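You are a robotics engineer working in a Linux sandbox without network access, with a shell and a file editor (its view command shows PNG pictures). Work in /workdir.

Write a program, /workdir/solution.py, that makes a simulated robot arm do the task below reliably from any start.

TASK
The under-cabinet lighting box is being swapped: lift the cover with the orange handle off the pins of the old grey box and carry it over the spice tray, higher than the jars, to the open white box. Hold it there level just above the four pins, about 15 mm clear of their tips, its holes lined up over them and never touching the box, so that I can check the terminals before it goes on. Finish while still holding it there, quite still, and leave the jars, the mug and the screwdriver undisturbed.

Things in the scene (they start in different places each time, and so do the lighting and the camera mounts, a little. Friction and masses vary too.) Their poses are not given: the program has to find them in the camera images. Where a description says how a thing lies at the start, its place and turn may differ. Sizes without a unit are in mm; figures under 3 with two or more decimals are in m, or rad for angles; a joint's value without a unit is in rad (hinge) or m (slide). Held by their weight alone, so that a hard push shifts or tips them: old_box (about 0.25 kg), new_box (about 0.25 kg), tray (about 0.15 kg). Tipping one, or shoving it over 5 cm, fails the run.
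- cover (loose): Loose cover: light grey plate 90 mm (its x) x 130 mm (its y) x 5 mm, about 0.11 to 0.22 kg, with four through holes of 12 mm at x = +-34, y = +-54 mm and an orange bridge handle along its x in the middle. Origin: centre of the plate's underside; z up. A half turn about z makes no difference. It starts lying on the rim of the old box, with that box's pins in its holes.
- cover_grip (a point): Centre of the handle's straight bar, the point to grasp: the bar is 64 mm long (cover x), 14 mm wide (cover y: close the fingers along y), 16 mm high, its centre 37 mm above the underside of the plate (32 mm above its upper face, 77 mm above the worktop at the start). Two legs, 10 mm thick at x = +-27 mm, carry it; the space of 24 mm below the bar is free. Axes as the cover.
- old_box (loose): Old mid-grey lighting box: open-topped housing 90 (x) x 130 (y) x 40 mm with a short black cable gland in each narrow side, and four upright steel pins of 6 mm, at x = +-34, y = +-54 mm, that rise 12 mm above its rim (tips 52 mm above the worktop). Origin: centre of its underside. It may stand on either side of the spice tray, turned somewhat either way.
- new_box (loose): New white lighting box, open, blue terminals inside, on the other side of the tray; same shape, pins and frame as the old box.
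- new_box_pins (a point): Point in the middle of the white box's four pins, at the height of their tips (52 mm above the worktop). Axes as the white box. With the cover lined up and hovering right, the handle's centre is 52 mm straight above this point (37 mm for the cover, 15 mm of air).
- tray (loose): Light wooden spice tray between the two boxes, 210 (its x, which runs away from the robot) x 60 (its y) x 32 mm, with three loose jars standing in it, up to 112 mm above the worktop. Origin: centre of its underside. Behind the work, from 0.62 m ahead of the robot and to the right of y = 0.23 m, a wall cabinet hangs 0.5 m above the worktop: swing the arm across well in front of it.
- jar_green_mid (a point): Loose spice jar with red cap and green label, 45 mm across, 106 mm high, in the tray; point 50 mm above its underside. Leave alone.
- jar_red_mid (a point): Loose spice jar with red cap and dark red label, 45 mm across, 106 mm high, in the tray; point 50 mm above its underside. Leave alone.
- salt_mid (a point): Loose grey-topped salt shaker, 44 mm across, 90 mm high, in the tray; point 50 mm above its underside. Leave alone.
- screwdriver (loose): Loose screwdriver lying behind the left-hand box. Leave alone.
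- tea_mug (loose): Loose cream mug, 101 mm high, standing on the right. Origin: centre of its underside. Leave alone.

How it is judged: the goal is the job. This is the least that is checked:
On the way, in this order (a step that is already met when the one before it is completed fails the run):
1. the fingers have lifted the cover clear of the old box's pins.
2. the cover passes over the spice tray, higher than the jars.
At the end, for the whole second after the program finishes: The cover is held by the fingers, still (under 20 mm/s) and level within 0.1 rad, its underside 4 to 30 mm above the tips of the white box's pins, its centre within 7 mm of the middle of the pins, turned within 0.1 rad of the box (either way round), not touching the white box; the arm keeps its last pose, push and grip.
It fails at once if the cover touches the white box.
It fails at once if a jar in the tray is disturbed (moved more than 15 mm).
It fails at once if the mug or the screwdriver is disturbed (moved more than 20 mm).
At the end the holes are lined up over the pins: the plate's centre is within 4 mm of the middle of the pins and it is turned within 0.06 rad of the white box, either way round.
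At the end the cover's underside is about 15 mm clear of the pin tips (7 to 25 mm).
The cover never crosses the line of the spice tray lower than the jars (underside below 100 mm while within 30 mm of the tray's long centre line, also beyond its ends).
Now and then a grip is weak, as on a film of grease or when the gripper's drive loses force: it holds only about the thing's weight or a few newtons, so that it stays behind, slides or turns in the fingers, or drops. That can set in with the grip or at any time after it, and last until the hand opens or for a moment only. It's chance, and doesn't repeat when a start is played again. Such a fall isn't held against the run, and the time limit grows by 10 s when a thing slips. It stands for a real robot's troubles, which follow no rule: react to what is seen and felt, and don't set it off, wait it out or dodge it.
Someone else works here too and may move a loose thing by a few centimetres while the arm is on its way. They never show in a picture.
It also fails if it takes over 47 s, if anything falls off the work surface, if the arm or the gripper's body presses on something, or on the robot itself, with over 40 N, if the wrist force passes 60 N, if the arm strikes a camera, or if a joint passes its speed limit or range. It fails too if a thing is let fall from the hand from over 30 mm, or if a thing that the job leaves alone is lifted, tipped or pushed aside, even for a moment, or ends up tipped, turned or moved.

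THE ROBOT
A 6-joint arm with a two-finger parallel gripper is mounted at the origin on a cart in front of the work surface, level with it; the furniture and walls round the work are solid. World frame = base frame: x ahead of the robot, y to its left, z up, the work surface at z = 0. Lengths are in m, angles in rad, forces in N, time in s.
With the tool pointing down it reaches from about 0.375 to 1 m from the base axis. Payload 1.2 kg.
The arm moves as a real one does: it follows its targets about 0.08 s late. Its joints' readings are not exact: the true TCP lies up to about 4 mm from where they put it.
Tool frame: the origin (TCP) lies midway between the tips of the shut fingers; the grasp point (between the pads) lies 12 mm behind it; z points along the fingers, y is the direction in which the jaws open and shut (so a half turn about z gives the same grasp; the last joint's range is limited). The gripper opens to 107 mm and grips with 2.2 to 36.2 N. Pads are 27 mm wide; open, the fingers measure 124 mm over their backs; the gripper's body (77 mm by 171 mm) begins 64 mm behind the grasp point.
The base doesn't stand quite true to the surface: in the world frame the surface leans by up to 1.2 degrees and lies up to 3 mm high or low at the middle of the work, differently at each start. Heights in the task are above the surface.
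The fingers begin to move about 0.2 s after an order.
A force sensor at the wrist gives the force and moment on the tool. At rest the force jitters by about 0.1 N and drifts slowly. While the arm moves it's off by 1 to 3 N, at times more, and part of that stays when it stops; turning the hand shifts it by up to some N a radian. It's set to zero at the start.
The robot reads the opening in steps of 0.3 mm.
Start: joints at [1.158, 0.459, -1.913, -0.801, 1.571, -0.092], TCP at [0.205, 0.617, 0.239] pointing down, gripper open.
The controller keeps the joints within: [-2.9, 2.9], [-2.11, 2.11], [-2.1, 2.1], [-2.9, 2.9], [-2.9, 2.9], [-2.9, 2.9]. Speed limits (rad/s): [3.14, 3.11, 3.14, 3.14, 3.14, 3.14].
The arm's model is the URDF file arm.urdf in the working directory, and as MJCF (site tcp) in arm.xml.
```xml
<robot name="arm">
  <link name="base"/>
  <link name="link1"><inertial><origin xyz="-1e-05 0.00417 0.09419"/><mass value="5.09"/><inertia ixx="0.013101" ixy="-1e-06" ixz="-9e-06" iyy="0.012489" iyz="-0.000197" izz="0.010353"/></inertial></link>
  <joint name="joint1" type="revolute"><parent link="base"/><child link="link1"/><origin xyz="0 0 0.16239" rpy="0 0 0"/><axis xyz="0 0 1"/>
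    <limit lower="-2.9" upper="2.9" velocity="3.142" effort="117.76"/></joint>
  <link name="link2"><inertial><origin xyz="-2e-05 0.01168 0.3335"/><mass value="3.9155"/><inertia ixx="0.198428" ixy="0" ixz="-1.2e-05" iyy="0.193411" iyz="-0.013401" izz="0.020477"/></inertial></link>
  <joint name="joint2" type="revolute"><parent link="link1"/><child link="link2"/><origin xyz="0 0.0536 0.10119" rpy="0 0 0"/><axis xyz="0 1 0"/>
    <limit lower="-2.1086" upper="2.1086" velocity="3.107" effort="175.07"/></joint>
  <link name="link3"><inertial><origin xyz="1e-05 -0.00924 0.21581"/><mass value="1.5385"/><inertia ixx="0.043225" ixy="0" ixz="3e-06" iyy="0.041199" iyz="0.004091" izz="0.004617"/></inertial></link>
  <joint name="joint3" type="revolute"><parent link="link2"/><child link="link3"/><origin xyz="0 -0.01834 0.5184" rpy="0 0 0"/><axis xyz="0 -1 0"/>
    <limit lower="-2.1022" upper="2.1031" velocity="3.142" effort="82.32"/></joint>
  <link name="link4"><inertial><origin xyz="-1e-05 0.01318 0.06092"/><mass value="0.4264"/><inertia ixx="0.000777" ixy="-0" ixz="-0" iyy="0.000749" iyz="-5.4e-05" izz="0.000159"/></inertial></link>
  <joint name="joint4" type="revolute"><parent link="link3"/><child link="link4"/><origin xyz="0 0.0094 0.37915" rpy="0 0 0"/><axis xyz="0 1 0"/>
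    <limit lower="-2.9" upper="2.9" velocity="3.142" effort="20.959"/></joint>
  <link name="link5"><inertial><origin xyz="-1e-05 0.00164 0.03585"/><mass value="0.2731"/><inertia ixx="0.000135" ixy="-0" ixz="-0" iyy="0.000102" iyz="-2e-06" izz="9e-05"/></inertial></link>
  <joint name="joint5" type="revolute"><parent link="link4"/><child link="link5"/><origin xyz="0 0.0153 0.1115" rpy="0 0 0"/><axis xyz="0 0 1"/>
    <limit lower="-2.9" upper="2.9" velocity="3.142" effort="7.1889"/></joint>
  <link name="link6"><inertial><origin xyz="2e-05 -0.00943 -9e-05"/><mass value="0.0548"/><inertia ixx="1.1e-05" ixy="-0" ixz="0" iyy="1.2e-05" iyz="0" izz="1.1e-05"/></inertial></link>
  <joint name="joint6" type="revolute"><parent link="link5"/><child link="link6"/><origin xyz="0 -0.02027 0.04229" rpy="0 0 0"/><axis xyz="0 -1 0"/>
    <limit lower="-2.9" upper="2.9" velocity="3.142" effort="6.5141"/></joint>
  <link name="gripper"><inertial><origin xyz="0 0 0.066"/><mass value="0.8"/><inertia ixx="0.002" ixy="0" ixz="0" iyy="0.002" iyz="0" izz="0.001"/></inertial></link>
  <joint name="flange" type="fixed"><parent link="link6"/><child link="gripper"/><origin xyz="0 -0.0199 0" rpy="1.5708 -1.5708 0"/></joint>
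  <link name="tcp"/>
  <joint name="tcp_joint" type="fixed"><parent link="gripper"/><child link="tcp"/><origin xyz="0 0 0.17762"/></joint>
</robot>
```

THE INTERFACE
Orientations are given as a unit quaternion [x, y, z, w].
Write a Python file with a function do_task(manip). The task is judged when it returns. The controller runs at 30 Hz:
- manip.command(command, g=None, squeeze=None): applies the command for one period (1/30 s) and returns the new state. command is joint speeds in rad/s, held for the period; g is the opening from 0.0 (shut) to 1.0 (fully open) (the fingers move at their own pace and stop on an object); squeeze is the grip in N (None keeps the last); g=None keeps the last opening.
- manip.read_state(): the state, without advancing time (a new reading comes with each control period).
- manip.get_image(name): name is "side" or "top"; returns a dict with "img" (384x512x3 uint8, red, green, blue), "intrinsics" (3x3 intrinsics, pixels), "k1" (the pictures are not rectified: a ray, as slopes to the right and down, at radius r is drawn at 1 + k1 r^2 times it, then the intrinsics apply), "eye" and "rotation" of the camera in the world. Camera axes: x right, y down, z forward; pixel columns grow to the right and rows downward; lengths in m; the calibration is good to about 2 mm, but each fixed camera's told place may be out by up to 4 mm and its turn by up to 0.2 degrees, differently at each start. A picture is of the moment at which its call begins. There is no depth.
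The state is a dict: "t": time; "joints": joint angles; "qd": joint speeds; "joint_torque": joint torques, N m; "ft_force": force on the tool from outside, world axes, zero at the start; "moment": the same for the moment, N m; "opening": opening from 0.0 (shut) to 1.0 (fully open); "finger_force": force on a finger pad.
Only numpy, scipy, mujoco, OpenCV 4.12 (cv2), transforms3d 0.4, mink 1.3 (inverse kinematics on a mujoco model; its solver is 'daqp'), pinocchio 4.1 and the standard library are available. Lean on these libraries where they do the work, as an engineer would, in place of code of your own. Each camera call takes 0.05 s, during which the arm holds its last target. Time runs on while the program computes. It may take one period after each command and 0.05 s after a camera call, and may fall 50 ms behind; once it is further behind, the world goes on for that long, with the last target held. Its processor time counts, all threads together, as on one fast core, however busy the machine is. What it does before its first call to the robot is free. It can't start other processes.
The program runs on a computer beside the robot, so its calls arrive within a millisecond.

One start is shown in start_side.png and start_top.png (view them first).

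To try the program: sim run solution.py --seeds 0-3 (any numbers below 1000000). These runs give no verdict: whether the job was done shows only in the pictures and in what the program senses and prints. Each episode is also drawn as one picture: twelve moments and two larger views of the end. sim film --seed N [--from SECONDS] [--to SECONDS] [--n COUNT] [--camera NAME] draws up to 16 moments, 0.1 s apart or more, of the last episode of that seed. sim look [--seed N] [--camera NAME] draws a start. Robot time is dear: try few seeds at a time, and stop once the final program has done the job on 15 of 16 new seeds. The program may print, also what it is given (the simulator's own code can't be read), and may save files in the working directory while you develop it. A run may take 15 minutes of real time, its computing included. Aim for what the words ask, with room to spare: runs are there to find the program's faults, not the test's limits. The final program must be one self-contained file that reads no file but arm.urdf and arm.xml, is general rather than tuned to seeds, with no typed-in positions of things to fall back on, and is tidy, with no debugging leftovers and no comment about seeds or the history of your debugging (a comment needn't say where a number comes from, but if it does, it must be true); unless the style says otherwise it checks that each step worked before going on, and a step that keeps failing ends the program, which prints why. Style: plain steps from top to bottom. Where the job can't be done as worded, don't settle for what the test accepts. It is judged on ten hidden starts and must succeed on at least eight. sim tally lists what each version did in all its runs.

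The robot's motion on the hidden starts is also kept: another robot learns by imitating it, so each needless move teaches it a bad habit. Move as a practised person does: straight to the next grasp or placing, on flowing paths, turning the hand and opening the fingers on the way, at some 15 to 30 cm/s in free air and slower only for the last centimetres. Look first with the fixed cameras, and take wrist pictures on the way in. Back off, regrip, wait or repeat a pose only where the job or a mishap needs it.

View /workdir/start_side.png

View /workdir/start_top.png

```bash
cd /workdir; ls -la; cat arm.xml; sim --help; nproc
```

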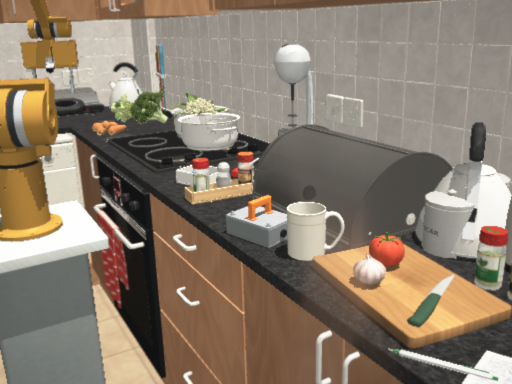

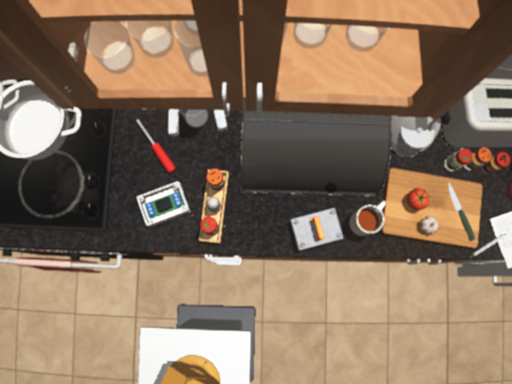

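```text
total 524
drwxr-xr-x  3 agent agent   4096 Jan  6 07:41 .
drwxr-xr-x 23 root  root    4096 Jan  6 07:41 ..
-rw-r--r--  1 agent agent   3038 Jan  1  1970 arm.urdf
-rw-r--r--  1 agent agent   2074 Jan  1  1970 arm.xml
drwxr-xr-x  2 agent agent   4096 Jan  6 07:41 pics
-rw-r--r--  1 agent agent 264225 Jan  1  1970 start_side.png
-rw-r--r--  1 agent agent 248667 Jan  1  1970 start_top.png
<mujoco model="arm">
  <compiler angle="radian" eulerseq="XYZ"/>
  <worldbody>
    <body name="link1" pos="0 0 0.16239" euler="0 0 0">
      <joint name="joint1" axis="0 0 1" range="-2.9 2.9" armature="2.62"/>
      <inertial pos="-1e-05 0.00417 0.09419" mass="5.09" fullinertia="0.013101 0.012489 0.010353 -1e-06 -9e-06 -0.000197"/>
      <body name="link2" pos="0 0.0536 0.10119" euler="0 0 0">
        <joint name="joint2" axis="0 1 0" range="-2.1086 2.1086" armature="6.61"/>
        <inertial pos="-2e-05 0.01168 0.3335" mass="3.9155" fullinertia="0.198428 0.193411 0.020477 0 -1.2e-05 -0.013401"/>
        <body name="link3" pos="0 -0.01834 0.5184" euler="0 0 0">
          <joint name="joint3" axis="0 -1 0" range="-2.1022 2.1031" armature="0.94"/>
          <inertial pos="1e-05 -0.00924 0.21581" mass="1.5385" fullinertia="0.043225 0.041199 0.004617 0 3e-06 0.004091"/>
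          <body name="link4" pos="0 0.0094 0.37915" euler="0 0 0">
            <joint name="joint4" axis="0 1 0" range="-2.9 2.9" armature="0.122"/>
            <inertial pos="-1e-05 0.01318 0.06092" mass="0.4264" fullinertia="0.000777 0.000749 0.000159 -0 -0 -5.4e-05"/>
            <body name="link5" pos="0 0.0153 0.1115" euler="0 0 0">
              <joint name="joint5" axis="0 0 1" range="-2.9 2.9" armature="0.0224"/>
              <inertial pos="-1e-05 0.00164 0.03585" mass="0.2731" fullinertia="0.000135 0.000102 9e-05 -0 -0 -2e-06"/>
              <body name="link6" pos="0 -0.02027 0.04229" euler="0 0 0">
                <joint name="joint6" axis="0 -1 0" range="-2.9 2.9" armature="0.013"/>
                <inertial pos="2e-05 -0.00943 -9e-05" mass="0.0548" fullinertia="1.1e-05 1.2e-05 1.1e-05 -0 0 0"/>
                <body name="gripper" pos="0 -0.0199 0" euler="1.5708 -1.5708 0">
                  <inertial pos="0 0 0.066" mass="0.8" diaginertia="0.002 0.002 0.001"/>
                  <site name="tcp" pos="0 0 0.17762"/>
                </body>
              </body>
            </body>
          </body>
        </body>
      </body>
    </body>
  </worldbody>
</mujoco>usage: sim [-h] {run,look,film,tally} ...

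positional arguments:
  {run,look,film,tally}

options:
  -h, --help            show this help message and exit
4
```

```bash
cd /workdir; for c in run look film tally; do sim $c --help; done; ls pics; cat arm.urdf | head -5; python -V
```

```text
usage: sim run [-h] [--seeds SEEDS] [--film] program

positional arguments:
  program

options:
  -h, --help     show this help message and exit
  --seeds SEEDS
  --film
usage: sim look [-h] [--seed SEED] [--camera CAMERA]

options:
  -h, --help       show this help message and exit
  --seed SEED
  --camera CAMERA
usage: sim film [-h] [--seed SEED] [--from START] [--to STOP] [--n N]
                [--camera CAMERA]

options:
  -h, --help       show this help message and exit
  --seed SEED
  --from START
  --to STOP
  --n N
  --camera CAMERA
usage: sim tally [-h] [program]

positional arguments:
  program

options:
  -h, --help  show this help message and exit
<robot name="arm">
  <link name="base"/>
  <link name="link1"><inertial><origin xyz="-1e-05 0.00417 0.09419"/><mass value="5.09"/><inertia ixx="0.013101" ixy="-1e-06" ixz="-9e-06" iyy="0.012489" iyz="-0.000197" izz="0.010353"/></inertial></link>
  <joint name="joint1" type="revolute"><parent link="base"/><child link="link1"/><origin xyz="0 0 0.16239" rpy="0 0 0"/><axis xyz="0 0 1"/>
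    <limit lower="-2.9" upper="2.9" velocity="3.142" effort="117.76"/></joint>
Python 3.13.15
```

```bash
cd /workdir; mkdir -p data; cat > grab.py <<'E'
import pickle, numpy as np, os, time
def do_task(manip):
    d={n:manip.get_image(n) for n in ("top","side")}
    d['top2']=manip.get_image('top')
    d['state']=manip.read_state()
    k=len(os.listdir('data'))
    pickle.dump(d,open(f'data/s{k:02d}.pkl','wb'))
    print(k)
    if k<2:
        for n in ('top','side'):
            print({a:b for a,b in d[n].items() if a!='img'})
        print(d['state'])
E
time sim run grab.py --seeds 0-3; ls data pics; sim look --seed 5; ls pics
```

```text
seed 0: ran (1.45 s)
  peaks (forces smoothed over 0.04 s; joint_speed as a share of its limit): {'wrist_N': 0.04, 'joint_speed': 0.0}
  printed:
    1
    {'intrinsics': array([[466.04569608,   0.        , 254.45534687],
           [  0.        , 466.04569608, 196.54444886],
           [  0.        ,   0.        ,   1.        ]]), 'k1': -0.16528213821577223, 'eye': array([ 0.31570634, -0.15563071,  1.36952506]), 'rotation': array([ 0.70522707, -0.70296401,  0.06195545, -0.06824881])}
    {'intrinsics': array([[514.94651582,   0.        , 253.52549812],
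           [  0.        , 514.94651582, 182.55319645],
           [  0.        ,   0.        ,   1.        ]]), 'k1': -0.019399540093112056, 'eye': array([-0.11204483, -1.25820307,  0.41930136]), 'rotation': array([ 0.76123734, -0.2229658 ,  0.15450575, -0.58900929])}
    {'t': 0.15, 'joints': array([ 1.15757182,  0.45851729, -1.91328764, -0.8000368 ,  1.57080296,
           -0.09239183]), 'qd': array([ 0.00012785,  0.00164508, -0.0039343 , -0.00181734,  0.00107112,
           -0.00244329]), 'joint_torque': array([-5.89832935e-02, -2.34645799e+01,  8.12741526e+00, -1.94908546e+00,
           -1.61128015e-02,  7.71247875e-03]), 'ft_force': array([-0.00139315,  0.13174093, -0.08668426]), 'moment': array([-0.0045859 ,  0.00156782,  0.0125918 ]), 'finger_force': 0.0, 'opening': 1.0011052828774825}
seed 1: ran (1.45 s)
  peaks (forces smoothed over 0.04 s; joint_speed as a share of its limit): {'wrist_N': 0.02, 'joint_speed': 0.0}
  printed:
    0
    {'intrinsics': array([[466.04569608,   0.        , 254.45534687],
           [  0.        , 466.04569608, 196.54444886],
           [  0.        ,   0.        ,   1.        ]]), 'k1': -0.16528213821577223, 'eye': array([ 0.34009562, -0.15033636,  1.36723064]), 'rotation': array([-0.69869436,  0.71180764, -0.05345281,  0.04794662])}
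    {'intrinsics': array([[514.94651582,   0.        , 253.52549812],
           [  0.        , 514.94651582, 182.55319645],
           [  0.        ,   0.        ,   1.        ]]), 'k1': -0.019399540093112056, 'eye': array([-0.08708038, -1.24776819,  0.46319487]), 'rotation': array([ 0.77769292, -0.22198813,  0.14740698, -0.56937349])}
    {'t': 0.15, 'joints': array([ 1.15759037,  0.45849599, -1.91329322, -0.80004201,  1.57080475,
           -0.09240816]), 'qd': array([ 2.14993243e-05, -2.14779651e-03, -2.27453835e-03,  3.16687333e-04,
            1.78002639e-03,  3.12446529e-03]), 'joint_torque': array([-3.55107150e-01, -2.31017361e+01,  8.24401273e+00, -1.94743900e+00,
           -6.43289010e-03,  4.52475777e-03]), 'ft_force': array([0.08236373, 0.00080289, 0.01334278]), 'moment': array([ 1.03602588e-02, -8.21506939e-05,  3.34853716e-04]), 'finger_force': 0.0, 'opening': 1.0011052828774825}
seed 2: ran (1.45 s)
  peaks (forces smoothed over 0.04 s; joint_speed as a share of its limit): {'wrist_N': 0.02, 'joint_speed': 0.0}
  printed:
    3
seed 3: ran (1.45 s)
  peaks (forces smoothed over 0.04 s; joint_speed as a share of its limit): {'wrist_N': 0.02, 'joint_speed': 0.0}
  printed:
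    2
4 run
data:
s00.pkl
s01.pkl
s02.pkl
s03.pkl

pics:
picture: /workdir/pics/look_1.png
look_1.png

real	0m11.842s
user	0m0.036s
sys	0m0.004s
```

```bash
cd /workdir; sed -i 's/k=len(os.listdir(.data.))/k=int(abs(d["top"]["eye"][0])*1e6)/; s/if k<2/if False/' grab.py; sim run grab.py --seeds 4-11 | grep -A0 -E "^seed|^    [0-9]"; ls data
cat > vis.py <<'E'
import pickle,glob,cv2,numpy as np
fs=sorted(glob.glob('data/s*.pkl'))
T=[];S=[]
for f in fs:
    d=pickle.load(open(f,'rb'))
    T.append(cv2.resize(d['top']['img'][120:290,90:410],None,fx=2,fy=2,interpolation=cv2.INTER_CUBIC))
    S.append(cv2.resize(d['side']['img'][110:280,100:420],None,fx=2,fy=2,interpolation=cv2.INTER_CUBIC))
    print(f,d['top']['eye'],d['side']['eye'],np.std(d['top']['img'].astype(float)-d['top2']['img']))
for n,L in (('T',T),('S',S)):
    cv2.imwrite(f'pics/{n}.png',np.vstack([np.hstack(L[i:i+3]) for i in range(0,12,3)])[...,::-1])
E
python vis.py
```

View /workdir/pics/T.png

View /workdir/pics/S.png

View /workdir/pics/look_1.png

```text
seed 4: ran (1.45 s)
--
    335283
seed 5: ran (1.45 s)
--
    293572
seed 6: ran (1.45 s)
--
    321577
seed 7: ran (1.45 s)
--
    306561
seed 8: ran (1.45 s)
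--
    301582
seed 9: ran (1.45 s)
--
    308050
seed 10: ran (1.45 s)
--
    324496
seed 11: ran (1.45 s)
--
    284490
s00.pkl
s01.pkl
s02.pkl
s03.pkl
s284490.pkl
s293572.pkl
s301582.pkl
s306561.pkl
s308050.pkl
s321577.pkl
s324496.pkl
s335283.pkl
data/s00.pkl [ 0.34009562 -0.15033636  1.36723064] [-0.08708038 -1.24776819  0.46319487] 0.9989804287648448
data/s01.pkl [ 0.31570634 -0.15563071  1.36952506] [-0.11204483 -1.25820307  0.41930136] 0.9663837136346555
data/s02.pkl [ 0.29004212 -0.16690923  1.37850616] [-0.12108486 -1.26038569  0.42075489] 1.0029681872086613
data/s03.pkl [ 0.29711026 -0.17768267  1.3887956 ] [-0.09167504 -1.26061788  0.42819716] 0.9736077759451672
data/s284490.pkl [ 0.28449037 -0.14531631  1.35611274] [-0.11098068 -1.25314922  0.43085974] 0.9788395579239012
data/s293572.pkl [ 0.29357237 -0.17667958  1.38977695] [-0.08245235 -1.26559161  0.4167267 ] 1.0038849514599795
data/s301582.pkl [ 0.30158268 -0.1430824   1.38201874] [-0.08001919 -1.24351832  0.45012389] 0.9925119777547597
data/s306561.pkl [ 0.30656194 -0.16393162  1.35926078] [-0.11375514 -1.2802686   0.398728  ] 1.0119727088340473
data/s308050.pkl [ 0.30805038 -0.14878083  1.3891828 ] [-0.08707413 -1.27067748  0.45195915] 1.020923534282169
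data/s321577.pkl [ 0.32157757 -0.17685655  1.39582844] [-0.10201476 -1.26199221  0.45911859] 1.0104827929872395
data/s324496.pkl [ 0.32449634 -0.16590762  1.39838824] [-0.09159456 -1.23819207  0.42920184] 0.9716106797047253
data/s335283.pkl [ 0.33528358 -0.14852324  1.36676303] [-0.10013596 -1.24468655  0.46651864] 1.032688638439935
```

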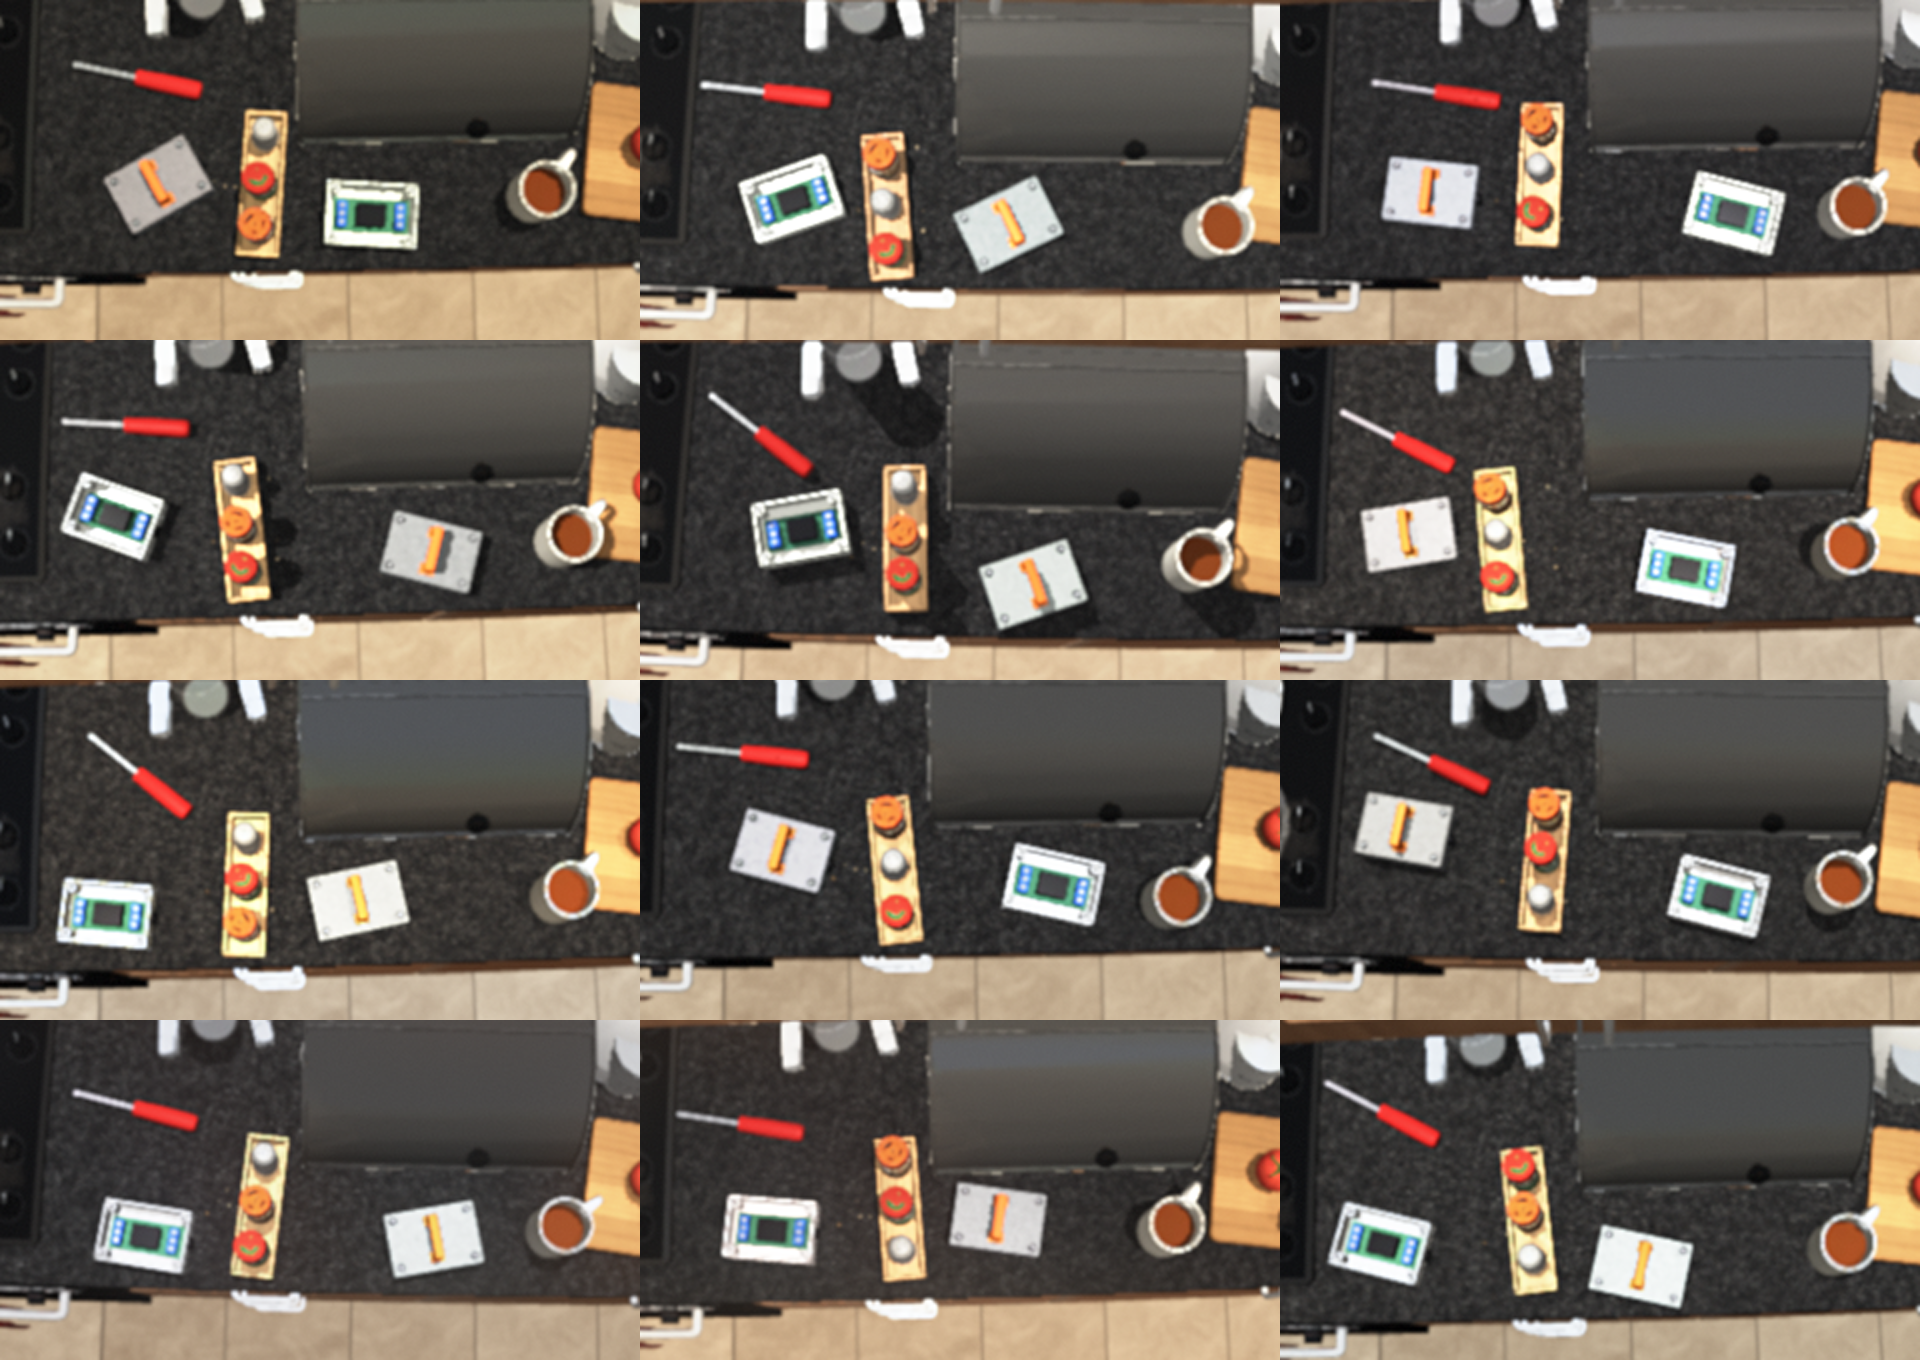

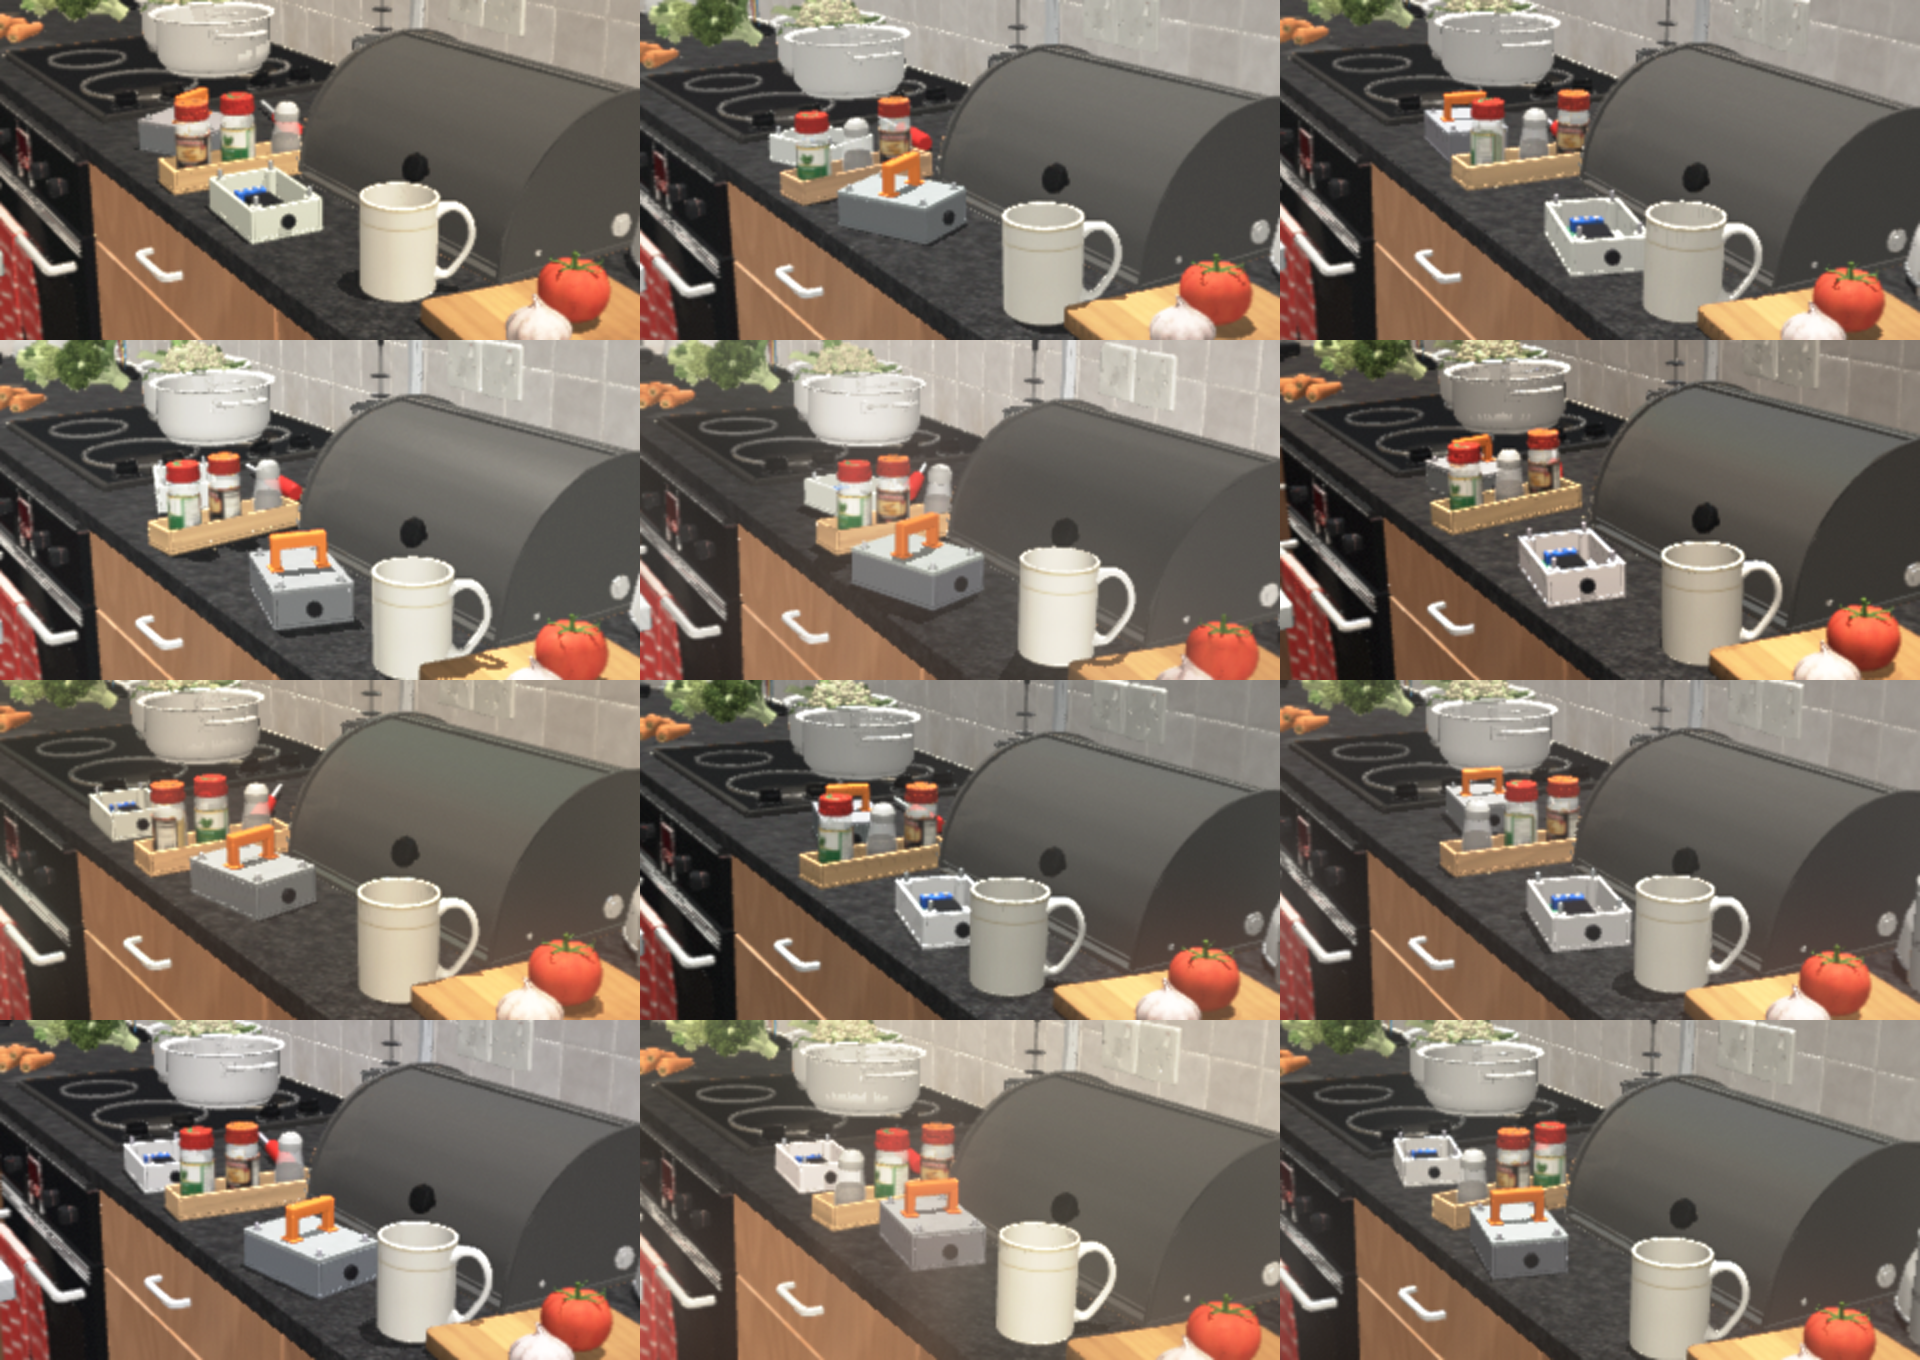

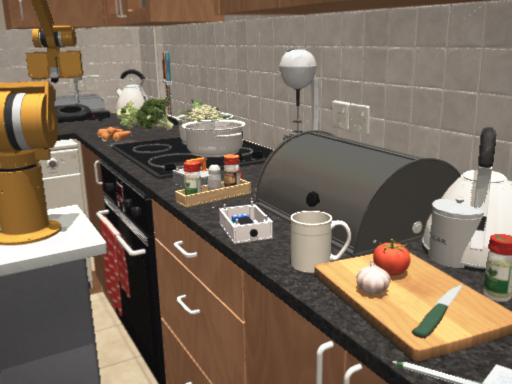

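```bash
cd /workdir; cat > vis2.py <<'E'
import pickle,glob,cv2,numpy as np
fs=sorted(glob.glob('data/s*.pkl'))
def crop(f,c,x,y,w=70,h=60,s=9):
    d=pickle.load(open(fs[f],'rb'))
    return cv2.resize(d[c]['img'][y-h//2:y+h//2,x-w//2:x+w//2],None,fx=s,fy=s,interpolation=cv2.INTER_NEAREST)
r1=np.hstack([crop(1,'top',166,220),crop(4,'top',170,214),crop(5,'top',293,234)])
r2=np.hstack([crop(1,'top',275,232),crop(8,'top',152,195),crop(3,'top',306,226)])
r3=np.hstack([crop(1,'side',231,210),crop(5,'side',246,222),crop(11,'side',175,180)])
cv2.imwrite('pics/z.png',np.vstack([r1,r2,r3])[...,::-1])
E
python vis2.py
```

View /workdir/pics/z.png

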